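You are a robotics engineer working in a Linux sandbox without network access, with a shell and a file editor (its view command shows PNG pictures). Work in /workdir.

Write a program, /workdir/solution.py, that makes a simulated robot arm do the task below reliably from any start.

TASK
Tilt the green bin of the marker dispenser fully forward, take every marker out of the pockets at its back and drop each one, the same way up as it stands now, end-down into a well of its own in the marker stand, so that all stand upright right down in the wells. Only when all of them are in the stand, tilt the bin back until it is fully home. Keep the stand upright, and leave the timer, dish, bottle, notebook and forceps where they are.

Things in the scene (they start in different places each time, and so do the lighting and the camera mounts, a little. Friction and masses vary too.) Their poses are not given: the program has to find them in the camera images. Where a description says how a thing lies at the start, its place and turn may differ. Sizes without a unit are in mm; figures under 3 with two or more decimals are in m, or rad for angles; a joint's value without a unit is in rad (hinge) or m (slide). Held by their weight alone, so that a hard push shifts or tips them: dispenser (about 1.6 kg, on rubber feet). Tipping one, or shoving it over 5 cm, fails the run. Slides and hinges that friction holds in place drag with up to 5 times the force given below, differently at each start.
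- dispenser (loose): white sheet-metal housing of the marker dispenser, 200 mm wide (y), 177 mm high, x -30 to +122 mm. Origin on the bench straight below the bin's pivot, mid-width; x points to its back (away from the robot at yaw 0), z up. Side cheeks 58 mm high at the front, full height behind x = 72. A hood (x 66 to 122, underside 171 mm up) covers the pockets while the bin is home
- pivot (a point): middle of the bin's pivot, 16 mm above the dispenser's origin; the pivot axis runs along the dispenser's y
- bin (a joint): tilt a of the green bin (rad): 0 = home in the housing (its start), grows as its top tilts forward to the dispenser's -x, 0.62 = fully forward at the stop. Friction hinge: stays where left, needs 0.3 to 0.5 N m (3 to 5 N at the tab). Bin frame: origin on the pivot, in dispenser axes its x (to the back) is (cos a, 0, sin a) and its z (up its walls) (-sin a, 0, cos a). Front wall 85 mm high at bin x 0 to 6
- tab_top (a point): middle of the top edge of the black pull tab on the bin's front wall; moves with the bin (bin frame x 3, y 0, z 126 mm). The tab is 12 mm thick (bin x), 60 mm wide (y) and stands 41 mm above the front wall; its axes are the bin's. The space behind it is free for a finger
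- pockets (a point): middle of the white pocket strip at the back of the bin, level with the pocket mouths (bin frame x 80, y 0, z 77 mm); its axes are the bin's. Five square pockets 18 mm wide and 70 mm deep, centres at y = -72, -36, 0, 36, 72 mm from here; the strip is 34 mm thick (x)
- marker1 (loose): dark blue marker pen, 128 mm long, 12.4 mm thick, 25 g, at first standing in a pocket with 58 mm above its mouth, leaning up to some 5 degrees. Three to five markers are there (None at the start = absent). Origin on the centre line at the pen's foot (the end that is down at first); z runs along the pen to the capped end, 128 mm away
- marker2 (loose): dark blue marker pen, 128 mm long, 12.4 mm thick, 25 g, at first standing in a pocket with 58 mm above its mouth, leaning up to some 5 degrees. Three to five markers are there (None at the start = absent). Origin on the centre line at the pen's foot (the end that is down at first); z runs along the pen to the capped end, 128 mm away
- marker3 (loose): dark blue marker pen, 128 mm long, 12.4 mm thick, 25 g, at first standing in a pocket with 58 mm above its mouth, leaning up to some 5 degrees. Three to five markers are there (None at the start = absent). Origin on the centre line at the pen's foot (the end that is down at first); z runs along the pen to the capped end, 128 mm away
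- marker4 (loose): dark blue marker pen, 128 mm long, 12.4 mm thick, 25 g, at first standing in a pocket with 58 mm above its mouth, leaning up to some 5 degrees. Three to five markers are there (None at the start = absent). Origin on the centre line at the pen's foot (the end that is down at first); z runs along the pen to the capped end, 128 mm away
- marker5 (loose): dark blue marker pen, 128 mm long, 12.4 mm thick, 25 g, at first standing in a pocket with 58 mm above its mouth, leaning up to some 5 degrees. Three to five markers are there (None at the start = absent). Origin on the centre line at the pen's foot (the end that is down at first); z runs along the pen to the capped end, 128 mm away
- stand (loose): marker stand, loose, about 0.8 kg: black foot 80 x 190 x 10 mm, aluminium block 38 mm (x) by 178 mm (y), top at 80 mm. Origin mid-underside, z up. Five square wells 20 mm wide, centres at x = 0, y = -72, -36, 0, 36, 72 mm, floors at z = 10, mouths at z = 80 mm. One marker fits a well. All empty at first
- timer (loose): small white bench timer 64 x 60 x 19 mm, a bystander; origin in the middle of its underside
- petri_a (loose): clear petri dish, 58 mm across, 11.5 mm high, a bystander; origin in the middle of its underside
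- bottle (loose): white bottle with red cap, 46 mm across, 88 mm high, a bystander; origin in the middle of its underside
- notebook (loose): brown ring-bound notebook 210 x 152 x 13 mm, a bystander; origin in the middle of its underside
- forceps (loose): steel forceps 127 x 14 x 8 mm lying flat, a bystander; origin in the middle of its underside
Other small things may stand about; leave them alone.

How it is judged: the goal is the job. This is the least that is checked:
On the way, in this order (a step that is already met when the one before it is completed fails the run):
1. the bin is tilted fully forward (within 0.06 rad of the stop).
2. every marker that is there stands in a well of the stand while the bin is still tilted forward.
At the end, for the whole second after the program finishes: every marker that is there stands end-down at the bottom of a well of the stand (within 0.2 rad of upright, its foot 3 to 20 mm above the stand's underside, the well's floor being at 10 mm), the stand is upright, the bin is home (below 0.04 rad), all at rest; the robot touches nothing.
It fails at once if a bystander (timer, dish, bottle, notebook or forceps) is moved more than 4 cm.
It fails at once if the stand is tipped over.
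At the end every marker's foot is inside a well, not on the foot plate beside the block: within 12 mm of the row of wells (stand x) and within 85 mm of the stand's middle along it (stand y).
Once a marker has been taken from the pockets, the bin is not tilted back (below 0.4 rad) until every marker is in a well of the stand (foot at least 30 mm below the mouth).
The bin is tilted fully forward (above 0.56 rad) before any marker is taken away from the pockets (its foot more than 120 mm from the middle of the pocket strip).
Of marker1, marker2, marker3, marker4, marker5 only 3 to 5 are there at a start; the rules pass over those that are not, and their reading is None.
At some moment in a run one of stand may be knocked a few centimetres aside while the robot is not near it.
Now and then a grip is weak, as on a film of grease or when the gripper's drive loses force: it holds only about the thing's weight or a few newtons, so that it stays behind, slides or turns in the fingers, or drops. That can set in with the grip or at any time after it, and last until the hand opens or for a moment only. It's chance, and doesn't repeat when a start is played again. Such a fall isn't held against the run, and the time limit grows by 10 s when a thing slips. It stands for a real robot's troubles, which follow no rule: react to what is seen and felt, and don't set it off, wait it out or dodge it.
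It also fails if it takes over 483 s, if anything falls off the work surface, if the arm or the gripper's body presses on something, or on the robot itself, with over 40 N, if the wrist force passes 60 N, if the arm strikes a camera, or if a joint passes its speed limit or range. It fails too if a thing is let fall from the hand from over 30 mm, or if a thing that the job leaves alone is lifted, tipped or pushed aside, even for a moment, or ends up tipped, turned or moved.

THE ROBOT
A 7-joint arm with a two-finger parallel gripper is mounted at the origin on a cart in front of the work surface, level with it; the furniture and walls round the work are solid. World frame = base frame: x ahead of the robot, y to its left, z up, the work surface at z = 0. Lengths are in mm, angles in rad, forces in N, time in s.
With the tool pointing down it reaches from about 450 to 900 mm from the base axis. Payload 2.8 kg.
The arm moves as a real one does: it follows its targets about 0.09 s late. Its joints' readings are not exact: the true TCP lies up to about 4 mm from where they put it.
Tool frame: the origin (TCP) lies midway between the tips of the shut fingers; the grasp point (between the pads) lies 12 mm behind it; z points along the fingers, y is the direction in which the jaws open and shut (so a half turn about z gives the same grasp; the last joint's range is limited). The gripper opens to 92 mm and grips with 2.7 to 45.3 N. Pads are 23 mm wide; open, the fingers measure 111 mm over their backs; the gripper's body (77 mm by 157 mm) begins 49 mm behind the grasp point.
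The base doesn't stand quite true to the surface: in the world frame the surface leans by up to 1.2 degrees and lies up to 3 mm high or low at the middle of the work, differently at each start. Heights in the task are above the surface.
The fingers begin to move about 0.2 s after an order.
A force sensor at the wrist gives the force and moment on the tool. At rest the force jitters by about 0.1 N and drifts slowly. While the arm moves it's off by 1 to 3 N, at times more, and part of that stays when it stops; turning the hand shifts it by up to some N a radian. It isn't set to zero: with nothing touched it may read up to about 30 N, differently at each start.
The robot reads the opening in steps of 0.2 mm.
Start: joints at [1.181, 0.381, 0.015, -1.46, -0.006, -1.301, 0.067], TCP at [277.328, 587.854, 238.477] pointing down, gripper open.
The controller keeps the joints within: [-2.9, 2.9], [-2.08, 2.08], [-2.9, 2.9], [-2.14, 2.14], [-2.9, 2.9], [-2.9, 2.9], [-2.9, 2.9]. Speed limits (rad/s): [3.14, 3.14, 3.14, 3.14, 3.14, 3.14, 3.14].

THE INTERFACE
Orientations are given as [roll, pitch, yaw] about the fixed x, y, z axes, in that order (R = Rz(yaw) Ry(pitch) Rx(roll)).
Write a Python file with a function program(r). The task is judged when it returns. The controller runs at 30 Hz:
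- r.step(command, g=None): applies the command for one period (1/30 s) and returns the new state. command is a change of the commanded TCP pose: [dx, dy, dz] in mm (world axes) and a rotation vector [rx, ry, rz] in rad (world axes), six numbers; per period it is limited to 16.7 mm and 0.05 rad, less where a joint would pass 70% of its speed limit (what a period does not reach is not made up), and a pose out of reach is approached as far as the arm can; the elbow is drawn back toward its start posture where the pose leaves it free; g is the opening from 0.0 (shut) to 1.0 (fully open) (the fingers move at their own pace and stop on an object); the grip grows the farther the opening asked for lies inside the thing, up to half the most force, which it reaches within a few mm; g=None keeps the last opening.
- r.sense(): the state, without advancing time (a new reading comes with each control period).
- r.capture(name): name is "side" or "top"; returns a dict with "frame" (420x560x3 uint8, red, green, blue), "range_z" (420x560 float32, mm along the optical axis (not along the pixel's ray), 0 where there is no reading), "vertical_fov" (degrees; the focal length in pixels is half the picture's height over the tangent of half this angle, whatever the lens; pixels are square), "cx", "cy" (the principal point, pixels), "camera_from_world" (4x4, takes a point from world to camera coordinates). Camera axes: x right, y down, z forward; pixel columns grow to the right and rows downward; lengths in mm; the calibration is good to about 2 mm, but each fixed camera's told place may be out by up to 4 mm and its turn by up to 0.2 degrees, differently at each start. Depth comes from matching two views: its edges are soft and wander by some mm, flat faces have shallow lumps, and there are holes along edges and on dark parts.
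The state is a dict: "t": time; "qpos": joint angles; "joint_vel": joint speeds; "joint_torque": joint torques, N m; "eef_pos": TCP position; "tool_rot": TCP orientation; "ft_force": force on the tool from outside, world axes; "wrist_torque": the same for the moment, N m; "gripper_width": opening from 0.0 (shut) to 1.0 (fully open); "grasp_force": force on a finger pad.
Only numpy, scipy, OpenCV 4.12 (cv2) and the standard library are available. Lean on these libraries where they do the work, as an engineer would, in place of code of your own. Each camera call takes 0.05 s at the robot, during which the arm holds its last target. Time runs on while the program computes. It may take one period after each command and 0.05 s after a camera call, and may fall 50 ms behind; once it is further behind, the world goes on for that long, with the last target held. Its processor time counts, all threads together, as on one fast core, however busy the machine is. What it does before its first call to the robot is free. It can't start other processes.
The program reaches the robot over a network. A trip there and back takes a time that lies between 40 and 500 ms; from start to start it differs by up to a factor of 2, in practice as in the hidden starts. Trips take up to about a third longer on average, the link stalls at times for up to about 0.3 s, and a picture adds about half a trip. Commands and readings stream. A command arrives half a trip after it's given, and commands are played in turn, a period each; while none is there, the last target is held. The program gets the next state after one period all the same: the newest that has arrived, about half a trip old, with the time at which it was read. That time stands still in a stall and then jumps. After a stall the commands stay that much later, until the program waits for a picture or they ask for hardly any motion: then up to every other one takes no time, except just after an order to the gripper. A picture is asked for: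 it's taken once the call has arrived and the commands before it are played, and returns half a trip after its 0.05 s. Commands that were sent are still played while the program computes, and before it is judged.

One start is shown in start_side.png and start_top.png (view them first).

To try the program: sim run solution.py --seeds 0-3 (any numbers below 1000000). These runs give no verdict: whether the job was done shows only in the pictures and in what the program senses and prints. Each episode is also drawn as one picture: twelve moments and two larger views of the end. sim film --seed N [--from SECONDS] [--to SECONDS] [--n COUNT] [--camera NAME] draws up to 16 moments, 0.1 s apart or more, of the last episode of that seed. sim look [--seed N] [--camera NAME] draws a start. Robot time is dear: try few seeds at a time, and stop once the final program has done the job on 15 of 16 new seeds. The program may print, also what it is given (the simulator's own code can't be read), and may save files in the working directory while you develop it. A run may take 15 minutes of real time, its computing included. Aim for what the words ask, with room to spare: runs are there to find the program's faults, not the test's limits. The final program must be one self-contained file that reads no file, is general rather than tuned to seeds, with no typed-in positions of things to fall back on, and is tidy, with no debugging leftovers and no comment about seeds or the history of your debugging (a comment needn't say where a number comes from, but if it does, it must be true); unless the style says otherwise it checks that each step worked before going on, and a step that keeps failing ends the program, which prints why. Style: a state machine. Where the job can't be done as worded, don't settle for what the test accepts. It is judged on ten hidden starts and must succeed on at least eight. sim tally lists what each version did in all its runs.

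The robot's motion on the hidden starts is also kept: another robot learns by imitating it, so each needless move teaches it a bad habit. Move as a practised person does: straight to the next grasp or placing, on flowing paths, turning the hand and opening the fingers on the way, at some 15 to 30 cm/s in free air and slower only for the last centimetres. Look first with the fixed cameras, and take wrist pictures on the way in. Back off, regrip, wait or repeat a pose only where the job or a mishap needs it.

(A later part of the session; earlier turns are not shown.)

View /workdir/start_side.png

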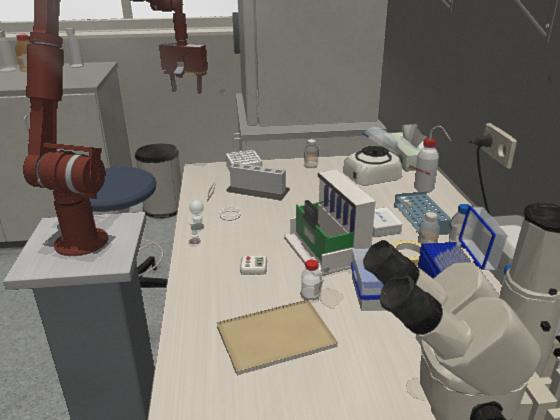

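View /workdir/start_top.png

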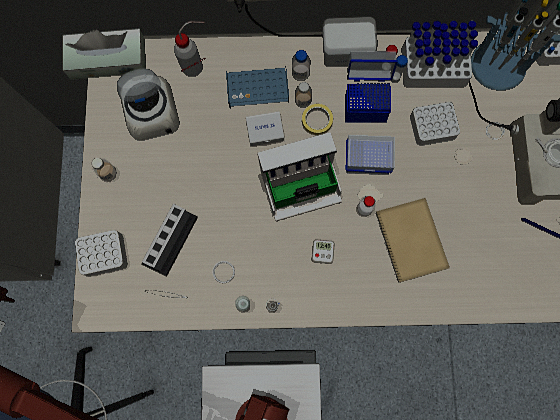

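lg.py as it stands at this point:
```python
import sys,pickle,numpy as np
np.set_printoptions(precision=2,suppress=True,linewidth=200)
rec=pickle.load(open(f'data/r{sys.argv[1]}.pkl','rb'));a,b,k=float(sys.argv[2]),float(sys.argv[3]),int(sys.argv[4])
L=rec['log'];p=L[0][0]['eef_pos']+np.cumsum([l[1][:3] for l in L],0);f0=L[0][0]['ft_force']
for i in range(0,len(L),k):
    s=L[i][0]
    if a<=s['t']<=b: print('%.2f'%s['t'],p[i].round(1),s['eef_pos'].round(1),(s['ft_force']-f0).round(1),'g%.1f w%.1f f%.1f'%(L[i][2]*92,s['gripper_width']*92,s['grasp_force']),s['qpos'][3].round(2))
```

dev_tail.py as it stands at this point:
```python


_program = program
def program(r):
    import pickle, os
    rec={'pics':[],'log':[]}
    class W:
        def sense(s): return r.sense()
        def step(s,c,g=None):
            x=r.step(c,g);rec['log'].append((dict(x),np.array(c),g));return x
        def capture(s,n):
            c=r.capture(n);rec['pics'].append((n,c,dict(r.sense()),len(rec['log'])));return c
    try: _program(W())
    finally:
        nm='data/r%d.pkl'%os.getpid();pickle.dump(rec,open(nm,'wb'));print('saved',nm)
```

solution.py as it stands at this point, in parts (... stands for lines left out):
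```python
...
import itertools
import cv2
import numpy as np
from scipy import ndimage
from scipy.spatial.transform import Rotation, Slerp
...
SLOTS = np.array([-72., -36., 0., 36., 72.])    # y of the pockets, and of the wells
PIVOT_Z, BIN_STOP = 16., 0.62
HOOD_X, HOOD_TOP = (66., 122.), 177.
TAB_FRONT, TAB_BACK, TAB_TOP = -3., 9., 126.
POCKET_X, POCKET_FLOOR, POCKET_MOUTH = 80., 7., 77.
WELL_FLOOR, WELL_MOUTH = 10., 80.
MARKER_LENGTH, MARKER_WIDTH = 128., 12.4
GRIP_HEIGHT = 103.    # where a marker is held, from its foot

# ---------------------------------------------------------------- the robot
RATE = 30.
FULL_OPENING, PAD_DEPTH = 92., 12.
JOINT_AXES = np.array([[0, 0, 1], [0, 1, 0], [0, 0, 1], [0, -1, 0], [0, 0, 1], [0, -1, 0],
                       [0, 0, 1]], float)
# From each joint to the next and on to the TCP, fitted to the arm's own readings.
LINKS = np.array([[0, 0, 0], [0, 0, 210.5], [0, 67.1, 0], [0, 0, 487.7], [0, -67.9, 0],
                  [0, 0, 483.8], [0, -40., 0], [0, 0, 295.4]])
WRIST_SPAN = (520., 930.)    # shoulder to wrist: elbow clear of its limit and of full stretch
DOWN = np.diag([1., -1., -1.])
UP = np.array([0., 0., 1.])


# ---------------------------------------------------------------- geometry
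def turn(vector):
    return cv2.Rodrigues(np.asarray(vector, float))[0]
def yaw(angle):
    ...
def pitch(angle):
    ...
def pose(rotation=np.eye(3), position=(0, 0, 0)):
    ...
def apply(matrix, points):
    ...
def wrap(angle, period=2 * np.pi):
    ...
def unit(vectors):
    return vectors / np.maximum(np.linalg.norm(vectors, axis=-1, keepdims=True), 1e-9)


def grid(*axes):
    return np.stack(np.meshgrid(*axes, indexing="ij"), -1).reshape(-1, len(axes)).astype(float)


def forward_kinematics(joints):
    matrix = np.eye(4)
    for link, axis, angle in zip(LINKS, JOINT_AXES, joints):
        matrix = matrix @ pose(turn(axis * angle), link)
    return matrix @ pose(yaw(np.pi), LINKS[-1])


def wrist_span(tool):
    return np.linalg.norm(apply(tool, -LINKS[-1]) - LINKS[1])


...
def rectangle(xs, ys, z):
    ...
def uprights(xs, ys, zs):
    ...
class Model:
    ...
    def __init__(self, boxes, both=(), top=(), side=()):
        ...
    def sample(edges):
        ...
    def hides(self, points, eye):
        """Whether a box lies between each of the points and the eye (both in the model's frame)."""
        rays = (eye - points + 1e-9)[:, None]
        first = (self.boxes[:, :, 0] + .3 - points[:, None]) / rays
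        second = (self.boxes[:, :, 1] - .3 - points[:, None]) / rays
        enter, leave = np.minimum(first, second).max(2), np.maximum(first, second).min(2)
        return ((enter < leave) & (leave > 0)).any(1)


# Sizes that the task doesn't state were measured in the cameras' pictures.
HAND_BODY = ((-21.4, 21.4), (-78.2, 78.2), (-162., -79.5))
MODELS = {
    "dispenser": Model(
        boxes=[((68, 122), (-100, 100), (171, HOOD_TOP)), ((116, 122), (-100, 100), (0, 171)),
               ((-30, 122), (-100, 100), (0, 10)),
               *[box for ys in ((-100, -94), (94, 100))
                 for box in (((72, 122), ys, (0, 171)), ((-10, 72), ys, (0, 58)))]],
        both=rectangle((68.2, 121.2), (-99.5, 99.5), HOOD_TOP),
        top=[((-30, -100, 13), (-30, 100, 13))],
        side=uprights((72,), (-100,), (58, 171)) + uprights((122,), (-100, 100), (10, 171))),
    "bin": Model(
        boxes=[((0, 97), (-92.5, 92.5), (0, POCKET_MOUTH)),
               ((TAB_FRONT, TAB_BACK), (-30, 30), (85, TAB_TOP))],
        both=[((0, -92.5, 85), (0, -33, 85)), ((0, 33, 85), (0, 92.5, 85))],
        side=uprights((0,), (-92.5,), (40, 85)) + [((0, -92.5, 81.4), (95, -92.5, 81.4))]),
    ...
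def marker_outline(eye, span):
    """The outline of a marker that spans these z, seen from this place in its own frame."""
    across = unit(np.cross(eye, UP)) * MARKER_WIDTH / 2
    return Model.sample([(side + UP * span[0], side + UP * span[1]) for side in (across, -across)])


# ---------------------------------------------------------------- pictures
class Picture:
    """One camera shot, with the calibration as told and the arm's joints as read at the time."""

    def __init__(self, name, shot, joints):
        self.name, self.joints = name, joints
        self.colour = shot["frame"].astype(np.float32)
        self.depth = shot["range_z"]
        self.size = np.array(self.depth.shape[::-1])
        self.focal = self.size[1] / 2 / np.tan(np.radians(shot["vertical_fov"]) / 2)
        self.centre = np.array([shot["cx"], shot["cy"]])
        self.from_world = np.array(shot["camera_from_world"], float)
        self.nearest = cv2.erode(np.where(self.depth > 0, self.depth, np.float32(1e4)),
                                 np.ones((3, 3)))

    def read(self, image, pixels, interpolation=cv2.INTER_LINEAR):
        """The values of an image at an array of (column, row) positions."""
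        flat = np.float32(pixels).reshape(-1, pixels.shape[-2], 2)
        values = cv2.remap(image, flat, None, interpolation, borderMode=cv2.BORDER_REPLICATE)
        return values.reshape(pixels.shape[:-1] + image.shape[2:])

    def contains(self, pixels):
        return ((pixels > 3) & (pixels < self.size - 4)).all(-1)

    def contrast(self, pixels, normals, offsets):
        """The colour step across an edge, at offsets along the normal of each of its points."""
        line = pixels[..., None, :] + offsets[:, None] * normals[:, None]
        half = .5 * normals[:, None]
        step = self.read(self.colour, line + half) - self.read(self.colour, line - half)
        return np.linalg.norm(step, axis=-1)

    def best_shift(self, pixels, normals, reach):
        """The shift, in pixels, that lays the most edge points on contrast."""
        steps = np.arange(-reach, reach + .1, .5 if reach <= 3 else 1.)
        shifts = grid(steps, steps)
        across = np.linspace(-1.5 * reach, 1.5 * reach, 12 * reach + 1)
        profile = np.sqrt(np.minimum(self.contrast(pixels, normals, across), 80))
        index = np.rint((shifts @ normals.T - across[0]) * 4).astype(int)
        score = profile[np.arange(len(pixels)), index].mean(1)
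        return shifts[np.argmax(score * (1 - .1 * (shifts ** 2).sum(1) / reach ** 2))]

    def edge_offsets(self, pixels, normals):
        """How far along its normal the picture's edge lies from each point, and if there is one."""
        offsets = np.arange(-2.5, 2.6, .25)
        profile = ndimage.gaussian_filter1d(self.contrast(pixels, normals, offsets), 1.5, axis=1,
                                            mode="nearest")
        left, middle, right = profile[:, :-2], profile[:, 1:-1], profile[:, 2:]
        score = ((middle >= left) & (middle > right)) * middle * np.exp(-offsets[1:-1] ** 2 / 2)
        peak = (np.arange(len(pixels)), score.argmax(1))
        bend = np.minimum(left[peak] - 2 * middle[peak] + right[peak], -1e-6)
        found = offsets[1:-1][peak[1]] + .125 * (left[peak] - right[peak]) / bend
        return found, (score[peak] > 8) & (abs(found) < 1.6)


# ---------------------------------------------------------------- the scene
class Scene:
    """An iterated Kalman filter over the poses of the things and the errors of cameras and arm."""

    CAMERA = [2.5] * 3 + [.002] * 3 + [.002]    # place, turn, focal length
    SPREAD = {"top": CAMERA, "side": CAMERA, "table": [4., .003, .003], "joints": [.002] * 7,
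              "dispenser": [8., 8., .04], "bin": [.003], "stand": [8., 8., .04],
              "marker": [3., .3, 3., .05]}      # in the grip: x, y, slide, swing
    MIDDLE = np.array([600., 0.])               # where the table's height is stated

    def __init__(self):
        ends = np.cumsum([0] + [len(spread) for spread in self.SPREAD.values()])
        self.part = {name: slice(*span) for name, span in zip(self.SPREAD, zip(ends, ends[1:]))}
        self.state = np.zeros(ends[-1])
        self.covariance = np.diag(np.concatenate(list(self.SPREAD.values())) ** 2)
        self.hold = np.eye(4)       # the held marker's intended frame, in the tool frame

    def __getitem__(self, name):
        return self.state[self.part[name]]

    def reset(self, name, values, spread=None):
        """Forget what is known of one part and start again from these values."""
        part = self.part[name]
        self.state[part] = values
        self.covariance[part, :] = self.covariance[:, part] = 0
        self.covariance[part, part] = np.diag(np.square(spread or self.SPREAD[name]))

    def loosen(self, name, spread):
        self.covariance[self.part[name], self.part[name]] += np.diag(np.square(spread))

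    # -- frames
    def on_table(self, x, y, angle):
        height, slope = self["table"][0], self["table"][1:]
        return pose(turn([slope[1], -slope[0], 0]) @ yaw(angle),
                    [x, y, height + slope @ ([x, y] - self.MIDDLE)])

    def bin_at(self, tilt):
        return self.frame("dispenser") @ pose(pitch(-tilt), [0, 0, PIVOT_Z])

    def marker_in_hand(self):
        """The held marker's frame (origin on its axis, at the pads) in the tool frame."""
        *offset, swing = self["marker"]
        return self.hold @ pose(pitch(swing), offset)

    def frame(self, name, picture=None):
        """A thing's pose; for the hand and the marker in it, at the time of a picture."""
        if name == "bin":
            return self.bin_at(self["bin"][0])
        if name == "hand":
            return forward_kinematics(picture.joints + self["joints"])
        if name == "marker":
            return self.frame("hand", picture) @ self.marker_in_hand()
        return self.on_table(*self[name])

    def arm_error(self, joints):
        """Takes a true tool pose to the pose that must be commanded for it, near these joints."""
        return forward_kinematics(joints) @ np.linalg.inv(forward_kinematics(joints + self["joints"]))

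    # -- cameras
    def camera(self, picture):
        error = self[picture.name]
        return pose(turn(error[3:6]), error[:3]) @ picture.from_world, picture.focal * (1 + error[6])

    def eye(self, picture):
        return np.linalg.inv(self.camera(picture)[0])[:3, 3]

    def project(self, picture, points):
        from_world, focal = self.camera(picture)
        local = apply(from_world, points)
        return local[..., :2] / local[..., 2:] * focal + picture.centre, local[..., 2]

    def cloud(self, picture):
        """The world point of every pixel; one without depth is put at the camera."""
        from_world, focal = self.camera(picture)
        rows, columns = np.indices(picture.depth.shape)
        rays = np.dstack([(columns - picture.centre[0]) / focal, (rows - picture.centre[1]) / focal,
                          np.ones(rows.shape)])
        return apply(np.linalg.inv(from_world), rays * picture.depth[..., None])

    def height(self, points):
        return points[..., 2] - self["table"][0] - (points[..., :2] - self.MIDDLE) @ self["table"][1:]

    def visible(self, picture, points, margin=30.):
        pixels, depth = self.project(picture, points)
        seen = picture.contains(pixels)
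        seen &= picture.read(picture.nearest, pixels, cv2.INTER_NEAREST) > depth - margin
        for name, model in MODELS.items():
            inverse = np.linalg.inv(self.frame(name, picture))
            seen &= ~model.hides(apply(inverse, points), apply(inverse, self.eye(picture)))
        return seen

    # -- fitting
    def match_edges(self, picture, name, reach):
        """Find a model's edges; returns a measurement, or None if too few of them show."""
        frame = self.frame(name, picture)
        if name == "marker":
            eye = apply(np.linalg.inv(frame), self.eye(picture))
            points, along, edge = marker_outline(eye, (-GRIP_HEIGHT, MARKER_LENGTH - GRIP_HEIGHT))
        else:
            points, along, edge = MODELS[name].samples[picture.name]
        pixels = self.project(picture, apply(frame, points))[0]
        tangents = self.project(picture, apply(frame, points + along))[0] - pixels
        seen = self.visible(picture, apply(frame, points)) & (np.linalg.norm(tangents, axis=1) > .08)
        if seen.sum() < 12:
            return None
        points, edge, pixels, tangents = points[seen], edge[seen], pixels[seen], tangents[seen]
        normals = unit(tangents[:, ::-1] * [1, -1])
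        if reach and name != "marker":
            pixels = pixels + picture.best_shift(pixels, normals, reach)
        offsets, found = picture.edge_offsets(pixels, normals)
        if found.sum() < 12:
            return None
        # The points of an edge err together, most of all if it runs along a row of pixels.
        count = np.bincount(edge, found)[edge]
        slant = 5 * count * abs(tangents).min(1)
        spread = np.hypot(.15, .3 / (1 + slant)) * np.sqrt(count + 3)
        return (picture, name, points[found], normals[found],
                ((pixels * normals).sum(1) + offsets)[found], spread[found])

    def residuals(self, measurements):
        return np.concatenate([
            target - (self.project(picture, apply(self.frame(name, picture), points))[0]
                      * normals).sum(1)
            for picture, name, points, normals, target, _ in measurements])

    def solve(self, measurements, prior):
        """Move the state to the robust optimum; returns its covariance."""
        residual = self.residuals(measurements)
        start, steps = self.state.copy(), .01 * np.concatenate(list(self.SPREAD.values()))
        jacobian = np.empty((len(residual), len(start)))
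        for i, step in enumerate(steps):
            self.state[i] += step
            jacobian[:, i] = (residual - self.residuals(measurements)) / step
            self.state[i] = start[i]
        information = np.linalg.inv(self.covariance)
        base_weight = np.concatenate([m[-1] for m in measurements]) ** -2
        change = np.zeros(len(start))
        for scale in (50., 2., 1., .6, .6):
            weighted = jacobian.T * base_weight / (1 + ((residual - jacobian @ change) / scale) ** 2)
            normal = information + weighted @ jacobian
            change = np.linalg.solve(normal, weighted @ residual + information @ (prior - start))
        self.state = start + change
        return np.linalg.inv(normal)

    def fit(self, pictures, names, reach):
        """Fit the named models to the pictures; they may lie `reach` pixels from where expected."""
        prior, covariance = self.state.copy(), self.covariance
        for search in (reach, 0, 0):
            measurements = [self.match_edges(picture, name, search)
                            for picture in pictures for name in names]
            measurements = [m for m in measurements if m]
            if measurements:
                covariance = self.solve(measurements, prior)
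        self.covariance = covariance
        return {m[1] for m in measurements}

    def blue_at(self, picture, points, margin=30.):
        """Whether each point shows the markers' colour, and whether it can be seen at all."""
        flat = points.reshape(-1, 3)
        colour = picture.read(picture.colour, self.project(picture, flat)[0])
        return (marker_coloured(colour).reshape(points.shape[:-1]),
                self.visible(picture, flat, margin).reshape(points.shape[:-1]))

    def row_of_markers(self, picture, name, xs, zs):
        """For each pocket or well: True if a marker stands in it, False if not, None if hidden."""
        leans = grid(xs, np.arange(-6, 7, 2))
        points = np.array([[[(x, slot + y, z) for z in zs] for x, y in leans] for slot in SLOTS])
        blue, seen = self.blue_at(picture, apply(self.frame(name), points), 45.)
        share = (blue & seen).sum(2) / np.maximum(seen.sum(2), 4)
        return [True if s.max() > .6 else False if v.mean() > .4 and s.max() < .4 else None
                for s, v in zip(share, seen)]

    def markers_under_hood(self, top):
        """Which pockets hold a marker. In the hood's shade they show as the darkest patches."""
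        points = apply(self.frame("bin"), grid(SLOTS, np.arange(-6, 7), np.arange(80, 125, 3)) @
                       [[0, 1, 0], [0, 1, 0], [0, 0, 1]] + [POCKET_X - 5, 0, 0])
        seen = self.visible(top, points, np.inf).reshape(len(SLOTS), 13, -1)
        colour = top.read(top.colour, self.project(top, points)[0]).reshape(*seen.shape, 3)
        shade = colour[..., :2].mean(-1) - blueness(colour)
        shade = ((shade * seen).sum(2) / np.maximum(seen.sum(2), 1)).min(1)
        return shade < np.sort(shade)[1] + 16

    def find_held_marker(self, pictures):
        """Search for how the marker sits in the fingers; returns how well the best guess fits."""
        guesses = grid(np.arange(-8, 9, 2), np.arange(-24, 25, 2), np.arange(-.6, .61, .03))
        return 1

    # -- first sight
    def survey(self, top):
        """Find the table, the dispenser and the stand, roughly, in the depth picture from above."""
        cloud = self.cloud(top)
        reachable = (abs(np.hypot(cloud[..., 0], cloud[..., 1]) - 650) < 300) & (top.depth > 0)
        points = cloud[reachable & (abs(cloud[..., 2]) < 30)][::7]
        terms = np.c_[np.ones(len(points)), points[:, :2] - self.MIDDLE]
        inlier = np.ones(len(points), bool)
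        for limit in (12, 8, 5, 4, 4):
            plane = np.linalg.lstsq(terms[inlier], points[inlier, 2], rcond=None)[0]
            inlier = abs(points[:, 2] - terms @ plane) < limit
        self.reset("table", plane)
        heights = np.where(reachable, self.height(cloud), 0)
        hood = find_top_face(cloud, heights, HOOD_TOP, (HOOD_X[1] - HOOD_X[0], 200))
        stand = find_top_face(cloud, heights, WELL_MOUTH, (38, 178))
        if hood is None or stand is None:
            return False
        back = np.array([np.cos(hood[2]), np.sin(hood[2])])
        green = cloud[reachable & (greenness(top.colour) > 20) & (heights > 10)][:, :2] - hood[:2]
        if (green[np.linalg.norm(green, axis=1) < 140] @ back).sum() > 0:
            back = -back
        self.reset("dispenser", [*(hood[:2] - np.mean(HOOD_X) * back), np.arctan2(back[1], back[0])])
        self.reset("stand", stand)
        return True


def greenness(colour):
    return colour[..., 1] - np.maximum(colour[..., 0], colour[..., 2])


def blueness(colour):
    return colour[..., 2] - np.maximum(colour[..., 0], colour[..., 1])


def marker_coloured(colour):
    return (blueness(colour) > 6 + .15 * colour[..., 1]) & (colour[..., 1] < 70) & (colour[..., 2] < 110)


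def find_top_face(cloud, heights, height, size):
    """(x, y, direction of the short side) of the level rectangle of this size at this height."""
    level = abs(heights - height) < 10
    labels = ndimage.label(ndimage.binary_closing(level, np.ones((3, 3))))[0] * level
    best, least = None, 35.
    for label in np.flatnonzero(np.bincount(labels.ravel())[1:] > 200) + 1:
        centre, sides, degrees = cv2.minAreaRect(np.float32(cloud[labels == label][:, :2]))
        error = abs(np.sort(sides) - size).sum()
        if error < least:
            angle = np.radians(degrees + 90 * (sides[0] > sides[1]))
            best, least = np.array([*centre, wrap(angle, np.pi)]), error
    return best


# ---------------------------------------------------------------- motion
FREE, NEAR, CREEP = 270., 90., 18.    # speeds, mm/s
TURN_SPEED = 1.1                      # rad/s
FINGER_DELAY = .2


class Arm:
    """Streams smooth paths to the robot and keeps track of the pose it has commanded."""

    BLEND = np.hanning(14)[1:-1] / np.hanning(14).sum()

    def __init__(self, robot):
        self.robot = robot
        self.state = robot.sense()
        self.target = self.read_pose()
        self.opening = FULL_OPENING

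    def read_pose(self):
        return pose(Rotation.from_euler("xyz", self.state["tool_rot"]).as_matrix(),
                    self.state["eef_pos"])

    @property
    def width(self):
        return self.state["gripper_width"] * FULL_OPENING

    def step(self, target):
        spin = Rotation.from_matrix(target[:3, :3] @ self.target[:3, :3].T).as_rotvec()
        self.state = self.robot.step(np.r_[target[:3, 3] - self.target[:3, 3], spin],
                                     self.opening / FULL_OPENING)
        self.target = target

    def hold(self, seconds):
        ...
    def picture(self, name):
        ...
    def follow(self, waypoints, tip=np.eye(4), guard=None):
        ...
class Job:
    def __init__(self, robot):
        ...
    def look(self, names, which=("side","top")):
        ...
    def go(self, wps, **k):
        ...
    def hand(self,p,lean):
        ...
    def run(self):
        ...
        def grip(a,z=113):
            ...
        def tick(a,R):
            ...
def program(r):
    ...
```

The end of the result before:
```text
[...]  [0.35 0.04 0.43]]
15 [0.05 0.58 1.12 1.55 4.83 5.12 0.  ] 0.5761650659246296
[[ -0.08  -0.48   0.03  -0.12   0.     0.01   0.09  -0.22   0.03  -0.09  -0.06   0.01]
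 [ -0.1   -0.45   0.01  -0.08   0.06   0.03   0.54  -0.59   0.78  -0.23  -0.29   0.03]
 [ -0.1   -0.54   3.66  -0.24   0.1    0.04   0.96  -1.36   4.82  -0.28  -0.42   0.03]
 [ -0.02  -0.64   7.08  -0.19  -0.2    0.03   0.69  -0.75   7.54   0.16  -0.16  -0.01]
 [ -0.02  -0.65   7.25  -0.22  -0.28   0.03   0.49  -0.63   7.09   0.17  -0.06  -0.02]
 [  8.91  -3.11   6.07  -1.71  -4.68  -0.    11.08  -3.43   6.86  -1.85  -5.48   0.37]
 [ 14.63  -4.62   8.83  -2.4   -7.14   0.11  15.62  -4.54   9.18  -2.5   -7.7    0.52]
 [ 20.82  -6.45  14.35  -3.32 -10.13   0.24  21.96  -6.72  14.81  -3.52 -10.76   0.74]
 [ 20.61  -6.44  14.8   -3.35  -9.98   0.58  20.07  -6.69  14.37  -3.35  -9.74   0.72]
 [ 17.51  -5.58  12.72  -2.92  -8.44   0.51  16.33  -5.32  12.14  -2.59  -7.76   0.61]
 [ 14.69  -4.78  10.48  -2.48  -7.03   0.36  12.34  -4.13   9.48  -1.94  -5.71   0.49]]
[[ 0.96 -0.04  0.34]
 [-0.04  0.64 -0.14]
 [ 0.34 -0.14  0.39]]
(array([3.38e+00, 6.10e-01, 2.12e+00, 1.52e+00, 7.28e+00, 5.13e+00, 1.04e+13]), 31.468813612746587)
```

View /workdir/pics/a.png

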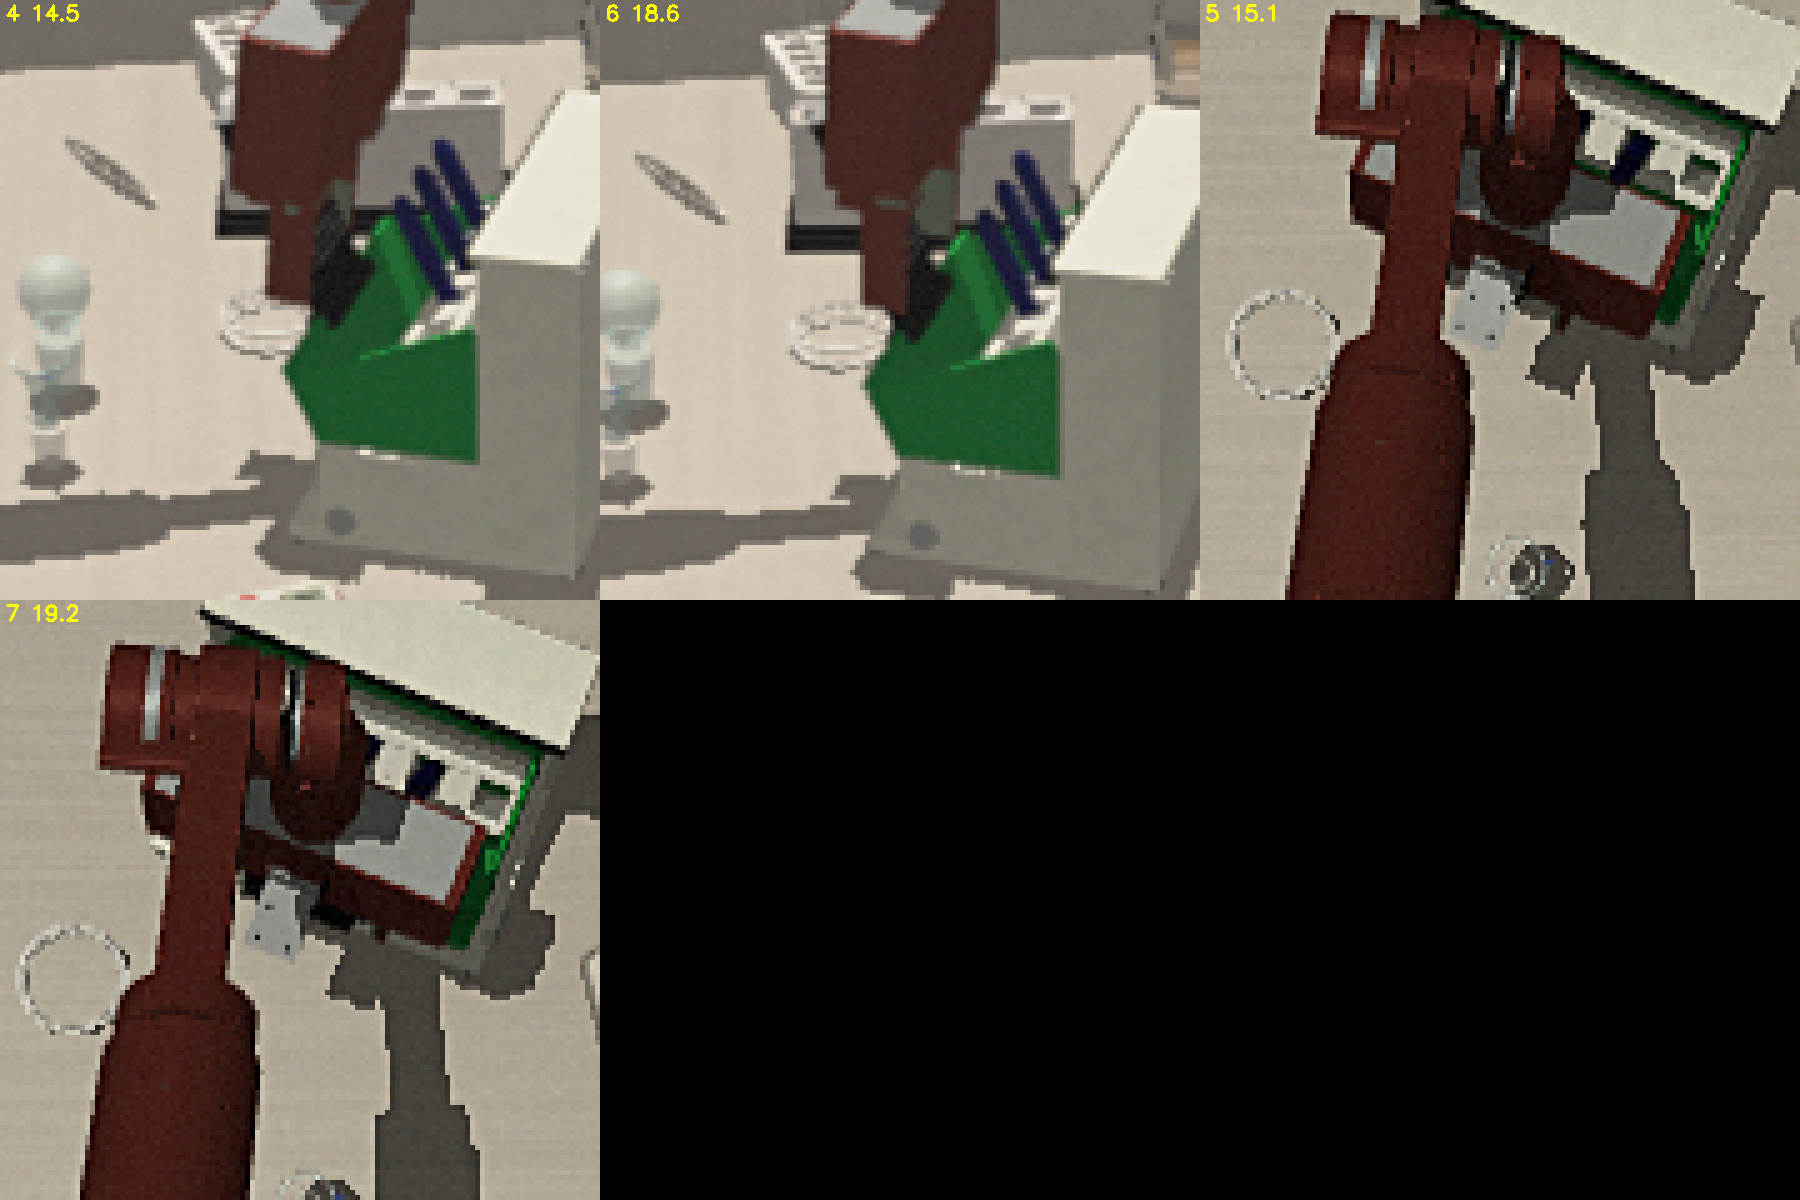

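```bash
cd /workdir; python3 - <<'E'
s=open('p1_geo.py').read()
s=s.replace("DOWN = np.diag","JOINT_GIVE = np.array([.6, .6, 1.5, 1.5, 5.1, 5.1, 5.1]) * 1e-6    # rad per N mm, measured\nDOWN = np.diag")
s=s.replace("FULL_OPENING, PAD_DEPTH = 92., 12.","FULL_OPENING, PAD_DEPTH, PAD_WIDTH = 92., 12., 23.")
s=s.replace('''def forward_kinematics(joints):
    matrix = np.eye(4)
    for link, axis, angle in zip(LINKS, JOINT_AXES, joints):
        matrix = matrix @ pose(turn(axis * angle), link)
    return matrix @ pose(yaw(np.pi), LINKS[-1])
''','''def shifted(matrix, shift):
    return pose(position=shift) @ matrix


def joint_frames(joints):
    steps = [pose(turn(axis * angle), link) for link, axis, angle in zip(LINKS, JOINT_AXES, joints)]
    return np.array(list(itertools.accumulate(steps, np.matmul)))


def forward_kinematics(joints):
    return joint_frames(joints)[-1] @ pose(yaw(np.pi), LINKS[-1])


def preloaded(tool, joints, point, force):
    """The pose to command so that the springy arm, at `tool`, exerts a force at a point."""
    frames = joint_frames(joints)
    axes = np.einsum("nij,nj->ni", frames[:, :3, :3], JOINT_AXES)
    levers = np.cross(axes, point - frames[:, :3, 3])
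    give = JOINT_GIVE * (levers @ force)
    spin = turn(give @ axes)
    return pose(spin, point - spin @ point + give @ levers) @ tool
''')
open('p1_geo.py','w').write(s)
s=open('p2_vis.py').read()
a=s.index("    def find_held_marker");b=s.index("    # -- first sight")
s=s[:a]+'''    def find_held_marker(self, pictures):
        """Search for how the marker sits in the fingers; False if it can't be made out."""
        expected = self["marker"].copy()
        lines = grid(np.arange(-8, 9, 2), expected[3] + np.arange(-.9, .91, .03))
        zs = np.arange(-GRIP_HEIGHT - 35, 60, 2.)

        def shown(lines, zs):
            x, swing = lines[:, :1], lines[:, 1:]
            local = np.dstack([x + zs * np.sin(swing), 0 * x * zs, zs * np.cos(swing)])
            views = [self.blue_at(picture, apply(self.frame("hand", picture) @ self.hold, local))
                     for picture in pictures]
            return np.array([np.where(seen, 2. * blue - 1, 0) for blue, seen in views])

        score = shown(lines, np.arange(-GRIP_HEIGHT + 8, 20, 8.)).sum((0, 2))
        best = np.argmax(score - .01 * lines[:, 0] ** 2 - 4 * abs(lines[:, 1] - expected[3]))
        weights = [1. if picture.name == "side" else .25 for picture in pictures]
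        profile = weights @ shown(lines[[best]], zs)[:, 0]
        slides = np.arange(-26, 41, 1.)
        inside = abs(zs - slides[:, None] + GRIP_HEIGHT - MARKER_LENGTH / 2) < MARKER_LENGTH / 2
        slide = slides[np.argmax(inside @ profile - .05 * abs(slides - expected[2]))]
        if score[best] < 3:
            return False
        x, swing = lines[best]
        self.reset("marker", [x + slide * np.sin(swing), 0, slide * np.cos(swing), swing])
        return True

    def stand_evidence(self, pictures, places):
        """For each (x, y, yaw) of the stand, the depth readings for it and those against it."""
        face = grid([-14, 14], np.linspace(-84, 84, 11), [WELL_MOUTH])
        flanks = grid([-18, 18], np.linspace(-84, 84, 7), [35, 65])
        around = np.r_[grid([-29, 29], np.linspace(-84, 84, 7), [WELL_MOUTH]),
                       grid([-12, 0, 12], [-99, 99], [WELL_MOUTH])]
        cos, sin = np.cos(places[:, 2:]), np.sin(places[:, 2:])

        def beyond(picture, local, image):
            xy = np.dstack([places[:, :1] + cos * local[:, 0] - sin * local[:, 1],
                            places[:, 1:2] + sin * local[:, 0] + cos * local[:, 1]])
            points = np.dstack([xy, np.broadcast_to(local[:, 2], xy.shape[:2])])
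            pixels, depth = self.project(picture, points + UP * self.frame("stand")[2, 3])
            return picture.read(image, pixels, cv2.INTER_NEAREST) - depth

        support = against = 0
        for picture in pictures:
            solid = face if picture.name == "top" else np.r_[face[::2], flanks]
            support += (abs(beyond(picture, solid, picture.depth)) < 12).sum(1)
            clear = beyond(picture, solid, picture.nearest)
            against += ((clear > 25) & (clear < 2000)).sum(1)
            if picture.name == "top":
                against += (abs(beyond(picture, around, picture.depth)) < 9).sum(1)
        return support, against

    def follow_stand(self, pictures):
        """Check that the stand is where it was and search around if not; True if it has moved."""
        old = self["stand"].copy()
        if self.stand_evidence(pictures, old[None])[1][0] < 3:
            return False
        place = old
        for shift, swing in ((np.arange(-90, 91, 9), np.arange(-.6, .61, .1)),
                             (np.arange(-9, 10, 1.5), np.arange(-.1, .11, .02))):
            places = place + grid(shift, shift, swing)
            support, against = self.stand_evidence(pictures, places)
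            score = support - 2 * against
            place = places[np.argmax(score - .01 * np.linalg.norm(places - old, axis=1))]
        self.reset("stand", places[score >= score.max() - 1].mean(0))
        return True

    def find_tilt(self, pictures):
        """Search the bin's whole travel for the tilt that puts its edges on changes of green."""
        def score(tilt):
            self["bin"][0], total = tilt, 0
            for picture in pictures:
                points, along, _ = MODELS["bin"].samples[picture.name]
                world = apply(self.frame("bin"), points)
                pixels = self.project(picture, world)[0]
                tangents = self.project(picture, apply(self.frame("bin"), points + along))[0] - pixels
                normals = unit(tangents[:, ::-1] * [1, -1])
                step = np.diff([greenness(picture.read(picture.colour, pixels + side * normals))
                                for side in (-1, 1)], axis=0)[0]
                total += np.sqrt(abs(step))[self.visible(picture, world, np.inf)].sum()
            return total

        self.reset("bin", [max(np.arange(0, BIN_STOP + .03, .02), key=score)], [.03])

'''+s[b:]
s=s.replace("side=uprights((0,), (-92.5,), (40, 85)) + [((0, -92.5, 81.4), (95, -92.5, 81.4))]),","side=uprights((0,), (-92.5, 92.5), (40, 85))\n        + [((0, y, 81.4), (95, y, 81.4)) for y in (-92.5, 92.5)]),")
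open('p2_vis.py','w').write(s)
E
cat > p4_job.py <<'E'
# ---------------------------------------------------------------- the job
class GiveUp(Exception):
    pass


class Job:
    """The state machine: each state is a method that returns the next state."""

    BETWEEN_MARKERS = 26.5    # the opening that puts the fingers midway between the pockets
    SQUEEZE = 2.              # how far inside a marker the fingers are sent
    TRAVEL_HEIGHT = 195.      # of the fingertips, or of a held marker's foot: clears the hood

    def __init__(self, robot):
        self.arm, self.scene = Arm(robot), Scene()
        self.joints = {}        # as last read at the bin and at the stand, for the arm's error there
        self.tries = {}

    def run(self):
        state = self.survey
        try:
            while state:
                print(f"{self.arm.state['t']:.1f} {state.__name__}")  # DBG
                state = state()
            print("Done: every marker is in the stand and the bin is home.")
        except GiveUp as reason:
            print(f"Stopped: {reason}.")

    def retry(self, state, reason, limit=3):
        """Count a failure and go to `state`; one that keeps coming ends the program."""
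        self.tries[reason] = self.tries.get(reason, 0) + 1
        print(f"At {self.arm.state['t']:.1f} s {reason}.")
        if self.tries[reason] > limit:
            raise GiveUp(f"again and again {reason}")
        return state

    # -- looking and moving
    def take_pictures(self, place):
        """Stop for both cameras; the arm, free and at rest, is where its commands have put it."""
        self.arm.hold(.13)
        pictures = [self.arm.picture("side"), self.arm.picture("top")]
        self.joints[place] = pictures[-1].joints
        self.scene.loosen("dispenser", [.5, .5, .003])
        self.scene.loosen("stand", [1., 1., .007])
        return pictures

    def report(self):  # DBG
        sc,a=self.scene,self.arm;np.set_printoptions(suppress=True,linewidth=200)  # DBG
        print('   drift',(a.read_pose()-a.target)[:3,3].round(1),'err',(np.linalg.inv(sc.arm_error(a.state['qpos']))@a.read_pose()-a.read_pose())[:3,3].round(1),'D',sc['dispenser'].round(2),'S',sc['stand'].round(2),'bin',sc['bin'].round(3),'M',sc['marker'].round(2),'w%.1f f%.1f'%(a.width,a.state['grasp_force']))  # DBG

    def go(self, place, waypoints, **options):
        """Follow true tool poses, allowing for the arm's error at the place they lead to."""
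        error = self.scene.arm_error(self.joints.get(place, self.arm.state["qpos"]))
        return self.arm.follow([(error @ tool, speed) for tool, speed in waypoints], **options)

    def here(self):
        return np.linalg.inv(self.scene.arm_error(self.arm.state["qpos"])) @ self.arm.target

    def at_height(self, tool, height, point=(0, 0, 0)):
        """The tool pose moved up or down until a point on it is at this height."""
        return shifted(tool, UP * (height - self.scene.height(apply(tool, point))))

    def square_to_bin(self, point, lean, on_tool):
        """The hand, jaws along the bin and leaning toward its back, with a point of it at `point`."""
        rotation = self.scene.frame("dispenser")[:3, :3] @ pitch(lean) @ DOWN
        return pose(rotation, point - rotation @ on_tool)

    def pushed(self, limit):
        """A guard that tells when the upward force on the hand has grown by `limit`."""
        before = self.arm.state["ft_force"][2]
        return lambda: self.arm.state["ft_force"][2] - before > limit

    # -- swinging the bin
    def on_tab(self, tilt):
        """Fingertips on the tab's top: (tool pose, contact point, direction of the push).
        Bearing down keeps the dispenser from sliding or tipping when the hinge is stiff."""
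        point = apply(self.scene.bin_at(tilt), [TAB_BACK, 0, TAB_TOP])
        share = tilt / BIN_STOP
        return (self.square_to_bin(point, .15 * share, [2., 0, 0]), point,
                np.array([-.45 * (1 - share), 0, -1]))

    def on_strip(self, tilt):
        """Shut fingertips on the pocket strip, between two pockets and clear of the tab.
        Pushing at the tab would shove the dispenser; the hand leans to keep clear of the hood."""
        frame, share = self.scene.bin_at(tilt), tilt / BIN_STOP
        lean = -.3 * (1 - share)
        y = SLOTS[:2].mean() * self.strip_side
        if lean + tilt > 0:
            point, on_tool = apply(frame, [72, y, POCKET_MOUTH]), [PAD_WIDTH / 2, 0, 0]
        else:
            point, on_tool = apply(frame, [63, y, POCKET_MOUTH]), [PAD_WIDTH / 2 - 9, 0, 0]
        return self.square_to_bin(point, lean, on_tool), point, np.array([.3 + .2 * share, 0, -1])

    def swing_bin(self, contact, start, end):
        """Land on the bin and push it round. The force builds up until the hinge gives way and
        then follows the torque that is felt; the arm's springiness is allowed for."""
        arm, scene = self.arm, self.scene
        sense = np.sign(end - start)
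        housing = scene.bin_at(0)
        pivot, axis = housing[:3, 3], -sense * housing[:3, 1]
        error = scene.arm_error(self.joints["bin"])
        tool, point, _ = contact(start)
        on_tool = apply(np.linalg.inv(tool), point)
        self.go("bin", [(shifted(tool, UP * 22), 150), (tool, 60)])
        zero = arm.state["ft_force"].copy()

        def felt():
            lever = apply(np.linalg.inv(error) @ arm.read_pose(), on_tool) - pivot
            return (np.arctan2(np.cross(housing[:3, 2], lever) @ axis, housing[:3, 2] @ lever),
                    np.cross(lever, zero - arm.state["ft_force"]) @ axis)

        def push(tilt, torque, bearing):
            tool, point, direction = contact(tilt)
            direction = housing[:3, :3] @ direction
            force = direction * torque / (np.cross(point - pivot, direction) @ axis) - UP * bearing
            arm.step(preloaded(error @ tool, arm.state["qpos"], apply(error, point), force))
            self.n+=1  # DBG
            if self.n%12==0: print('     %.1f a %.2f ff %.0f felt %.3f %.0f'%(arm.state['t'],tilt,torque,*felt()),(housing[:3,:3].T@(zero-arm.state['ft_force'])).round(1))  # DBG

        self.n=0  # DBG
        torque, angle = 0., felt()[0]
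        while torque < 2500 and felt()[0] - angle < .015:
            if felt()[1] < 250:
                angle = felt()[0]
            torque += 1500 / RATE
            push(start, torque, min(torque / 100, 4.))
        travel = abs(end - start) + .04
        for share in np.linspace(0, 1, round((.5 + travel / .4) * RATE)):
            if share < .85:
                torque += (np.clip(felt()[1], 300, 2500) - torque) * 2.5 / RATE
            push(start + sense * travel * (.5 - .5 * np.cos(np.pi * share)), torque, 4.)
            if np.linalg.norm(arm.state["ft_force"] - zero) > 50:
                break
        for share in np.r_[np.ones(4), np.linspace(1, 0, 10)]:
            push(end + sense * .04 * share, torque * share, 4 * share)

    def look_at_bin(self):
        """Measure the tilt, and where the push has left the dispenser."""
        pictures = self.take_pictures("bin")
        self.scene.loosen("dispenser", [5., 5., .03])
        self.scene.fit(pictures, ["dispenser", "hand"], 7)
        self.scene.find_tilt(pictures)
        self.scene.fit(pictures, ["bin"], 0)
        self.report()  # DBG
        return self.scene["bin"][0]

    # -- markers
    def pocket_grasp(self, pocket):
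        """(tool pose, marker frame). The arm can't reach in along the tilted marker, so the hand
        stays upright and holds it aslant. Markers lie against the front of their pockets."""
        marker = self.scene.bin_at(BIN_STOP) @ pose(
            pitch(-.04), [POCKET_X - 4, SLOTS[pocket], POCKET_FLOOR + GRIP_HEIGHT])
        return self.square_to_bin(marker[:3, 3], 0, [0, 0, -PAD_DEPTH]), marker

    def over_well(self, azimuth, foot_height):
        """The tool pose that holds the marker plumb over the next well."""
        marker = self.scene.frame("stand") @ pose(
            yaw(azimuth), [0, SLOTS[self.wells[0]], foot_height + GRIP_HEIGHT])
        return marker @ np.linalg.inv(self.scene.marker_in_hand())

    def clearance(self, tool, obstacles):
        local = apply(np.linalg.inv(tool), obstacles)[:, None]
        boxes = MODELS["hand"].boxes
        outside = np.maximum(np.maximum(boxes[:, :, 0] - local, local - boxes[:, :, 1]), 0)
        return np.linalg.norm(outside, axis=2).min(initial=np.inf)

    def choose_azimuth(self):
        """Which way the hand leans at the stand: the least turn that is in reach and has room."""
        stand = self.scene.frame("stand")
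        placed = grid([0], SLOTS[self.filled], [100, 120, 135])
        obstacles = np.r_[self.clutter[np.linalg.norm(self.clutter - stand[:3, 3], axis=1) < 380],
                          apply(stand, placed)]
        now = self.here()[:3, :3]

        def cost(azimuth):
            low, high = (self.over_well(azimuth, z) for z in (WELL_FLOOR, self.TRAVEL_HEIGHT))
            stretch = max(WRIST_SPAN[0] - wrist_span(low), wrist_span(high) - WRIST_SPAN[1], 0)
            crowding = max(16 - self.clearance(low, obstacles), 0)
            return Rotation.from_matrix(low[:3, :3] @ now.T).magnitude() + .2 * stretch + .3 * crowding

        return min(np.arange(0, 2 * np.pi, np.pi / 18), key=cost)

    def foot(self):
        return self.scene.marker_in_hand() @ pose(position=-UP * GRIP_HEIGHT)

    def lost(self):
        return self.arm.width < MARKER_WIDTH - 1.5

    # -- the states
    def survey(self):
        pictures = [self.arm.picture("side"), self.arm.picture("top")]
        scene = self.scene
        if not scene.survey(pictures[1]):
            return self.retry(self.survey, "the dispenser or the stand wasn't found")
        scene.fit(pictures, ["dispenser", "stand"], 5)
        self.pockets = list(np.flatnonzero(scene.markers_under_hood(pictures[1])))
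        dispenser, stand = scene.frame("dispenser"), scene.frame("stand")
        # Nearest marker first; the wells are filled so that the hand leans over empty ones.
        if dispenser[:3, 1] @ (stand - dispenser)[:3, 3] > 0:
            self.pockets.reverse()
        self.wells = list(np.rint(np.linspace(0, len(SLOTS) - 1, len(self.pockets))).astype(int))
        if dispenser[:3, 0] @ stand[:3, 1] < 0:
            self.wells.reverse()
        self.filled = []
        points = scene.cloud(pictures[1])[::3, ::3].reshape(-1, 3)
        on_stand = (abs(apply(np.linalg.inv(stand), points)[:, :2]) < [50, 105]).all(1)
        points = points[~on_stand & (abs(scene.height(points) - 200) < 130) & (points[:, 0] > 350)]
        self.clutter = np.concatenate([points - UP * drop for drop in (0, 25, 50, 75)])
        print(self.pockets, self.wells)  # DBG
        return self.approach_tab

    def approach_tab(self):
        self.arm.opening = self.BETWEEN_MARKERS
        tool = self.on_tab(self.scene["bin"][0])[0]
        self.go("bin", [(self.at_height(tool, self.TRAVEL_HEIGHT), FREE)])
        pictures = self.take_pictures("bin")
        self.arm.target = self.arm.read_pose()
        if "hand" not in self.scene.fit(pictures, ["dispenser", "hand"], 5):
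            return self.retry(self.approach_tab, "the hand wasn't found in the pictures")
        self.report()  # DBG
        return self.open_bin

    def open_bin(self):
        self.swing_bin(self.on_tab, self.scene["bin"][0], BIN_STOP)
        above = self.at_height(self.pocket_grasp(self.pockets[0])[0], self.TRAVEL_HEIGHT)
        self.go("bin", [(self.at_height(self.here(), self.TRAVEL_HEIGHT - 5), 200), (above, FREE)])
        if self.look_at_bin() < BIN_STOP - .04:
            return self.retry(self.approach_tab, "the bin stopped short of fully forward")
        return self.grasp

    def grasp(self):
        arm, scene = self.arm, self.scene
        tool, marker = self.pocket_grasp(self.pockets[0])
        arm.opening = self.BETWEEN_MARKERS
        if not self.go("bin", [(self.at_height(self.here(), self.TRAVEL_HEIGHT + 5), 200),
                               (self.at_height(tool, self.TRAVEL_HEIGHT + 5), FREE),
                               (shifted(tool, UP * 35), 150), (tool, 70)], guard=self.pushed(9)):
            self.go("bin", [(self.at_height(self.here(), self.TRAVEL_HEIGHT), 150)])
            self.look_at_bin()
            return self.retry(self.grasp, "a finger landed on a marker")
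        arm.opening = MARKER_WIDTH - self.SQUEEZE
        arm.hold(FINGER_DELAY + .1)
        top = arm.picture("top")
        if scene.follow_stand([top]): print("KNOCK")  # DBG
        scene.loosen("stand", [1., 1., .007])
        scene.fit([top], ["stand"], 4)
        scene.hold = np.linalg.inv(tool) @ marker
        scene.reset("marker", [0, 0, 0, 0])
        self.report()  # DBG
        if abs(arm.width - MARKER_WIDTH) > 1.5:
            raise GiveUp("no marker")
        return self.carry

    def carry(self):
        self.azimuth = self.choose_azimuth()
        out = shifted(self.here(), self.scene.bin_at(BIN_STOP)[:3, 2] * 88)
        clear = self.at_height(out, self.TRAVEL_HEIGHT, self.foot()[:3, 3])
        if not self.go("stand", [(out, 150), (clear, FREE),
                                 (self.over_well(self.azimuth, self.TRAVEL_HEIGHT - 5), FREE)],
                       tip=self.foot(), guard=self.lost):
            self.take_pictures("x");self.arm.hold(1);self.take_pictures("x")
            raise GiveUp("dropped")
        return self.aim

    def aim(self):
        scene = self.scene
        pictures = self.take_pictures("stand")
        if scene.follow_stand(pictures): print("KNOCK")  # DBG
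        scene.fit(pictures, ["dispenser", "stand", "hand"], 4)
        if self.lost() or not scene.find_held_marker(pictures):
            raise GiveUp("not in hand")
        print('   coarse',scene['marker'].round(2))  # DBG
        scene.fit(pictures, ["marker"], 0)
        self.report()  # DBG
        return self.insert

    def insert(self):
        heights = ((160, 150), (WELL_MOUTH + 7, 200), (WELL_MOUTH - 7, CREEP), (WELL_FLOOR + 3, NEAR))
        i=len(self.arm.robot.rec['log']);f=self.arm.state['ft_force']  # DBG
        done = self.go("stand", [(self.over_well(self.azimuth, z), speed) for z, speed in heights],
                       tip=self.foot(), guard=self.pushed(6))
        print('   force',abs(np.array([l[0]['ft_force'] for l in self.arm.robot.rec['log'][i:]])-f).max(0).round(1))  # DBG
        if not done:
            self.take_pictures("x")
            raise GiveUp("hit")
        return self.release

    def release(self):
        self.arm.opening = self.BETWEEN_MARKERS
        self.arm.hold(FINGER_DELAY + .15)
        self.filled.append(self.wells.pop(0))
        self.pockets.pop(0)
        return self.grasp if self.pockets else self.approach_strip

    def approach_strip(self):
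        scene = self.scene
        self.strip_side = -np.sign(scene.frame("dispenser")[:3, 1] @ (scene.frame("stand") - scene.frame("dispenser"))[:3, 3])
        self.go("bin", [(self.at_height(self.here(), self.TRAVEL_HEIGHT + 5), 200),
                        (self.at_height(self.on_strip(scene["bin"][0])[0], self.TRAVEL_HEIGHT), FREE)])
        self.arm.opening = 0
        self.look_at_bin()
        return self.close_bin

    def close_bin(self):
        self.swing_bin(self.on_strip, self.scene["bin"][0], 0)
        tool = self.on_strip(0)[0]
        self.go("bin", [(tool @ pose(position=[0, 0, -115]), 150)])
        if self.look_at_bin() > .025:
            return self.retry(self.close_bin, "the bin stopped short of home", 0)
        return None


def program(r):
    Job(r).run()
E
cat > mk.sh <<'E'
cat p1_geo.py p2_vis.py p3_arm.py p4_job.py > full.py; grep -v 'self.dbg' full.py | cat - dev_tail.py > dev.py; grep -v -e 'self.dbg' -e '# DBG' full.py > solution.py
E
sed -i 's/^    try: _program(W())/    W.rec=rec\n    try: _program(W())/' dev_tail.py; sh mk.sh; sim run dev.py --seeds 0-1
```

```text
seed 0: stopped at 8.45 s: the force at the wrist passed 60 N (8.45 s, 0.18 s of it while the program computed)
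  peaks (forces smoothed over 0.04 s; joint_speed as a share of its limit): {'wrist_N': 60.15, 'joint_speed': 0.17}
  printed:
    0.0 survey
    [np.int64(3), np.int64(2), np.int64(1)] [np.int64(4), np.int64(2), np.int64(0)]
    1.1 approach_tab
       drift [0. 0. 0.] err [ 0.7 -0.1  0.5] D [500.85 -49.09  -0.39] S [499.99 252.39   1.47] bin [0.] M [0. 0. 0. 0.] w26.5 f0.0
    5.5 open_bin
         7.0 a 0.00 ff 600 felt -0.073 -57 [-0.1 -0.7 -7.3]
         7.4 a 0.00 ff 1200 felt -0.073 -128 [ -0.8  -1.  -25.2]
         7.8 a 0.00 ff 1800 felt -0.071 967 [ -9.7  -3.2 -30.1]
         8.2 a 0.00 ff 2400 felt -0.065 1056 [-11.4  -4.  -47.8]
    saved data/r1614.pkl
seed 1: stopped at 7.19 s: the force at the wrist passed 60 N (7.19 s, 0.16 s of it while the program computed)
  peaks (forces smoothed over 0.04 s; joint_speed as a share of its limit): {'wrist_N': 60.1, 'joint_speed': 0.14}
  printed:
    0.0 survey
    [np.int64(0), np.int64(1), np.int64(3), np.int64(4)] [np.int64(0), np.int64(1), np.int64(3), np.int64(4)]
    0.8 approach_tab
       drift [0. 0. 0.] err [-0.1  1.  -0.4] D [522.25 119.48   0.18] S [ 668.47 -145.9    -1.31] bin [0.] M [0. 0. 0. 0.] w26.5 f0.0
    4.5 open_bin
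         5.9 a 0.00 ff 600 felt -0.069 -889 [  5.8  -0.9 -15.7]
         6.3 a 0.00 ff 1200 felt -0.068 -223 [ -0.2  -1.3 -28.8]
         6.7 a 0.00 ff 1800 felt -0.065 537 [ -6.7  -1.1 -37.9]
    saved data/r1615.pkl
seed 0 drawn, picture: /workdir/pics/film_15_0.png
seed 1 drawn, picture: /workdir/pics/film_15_1.png
2 run
```

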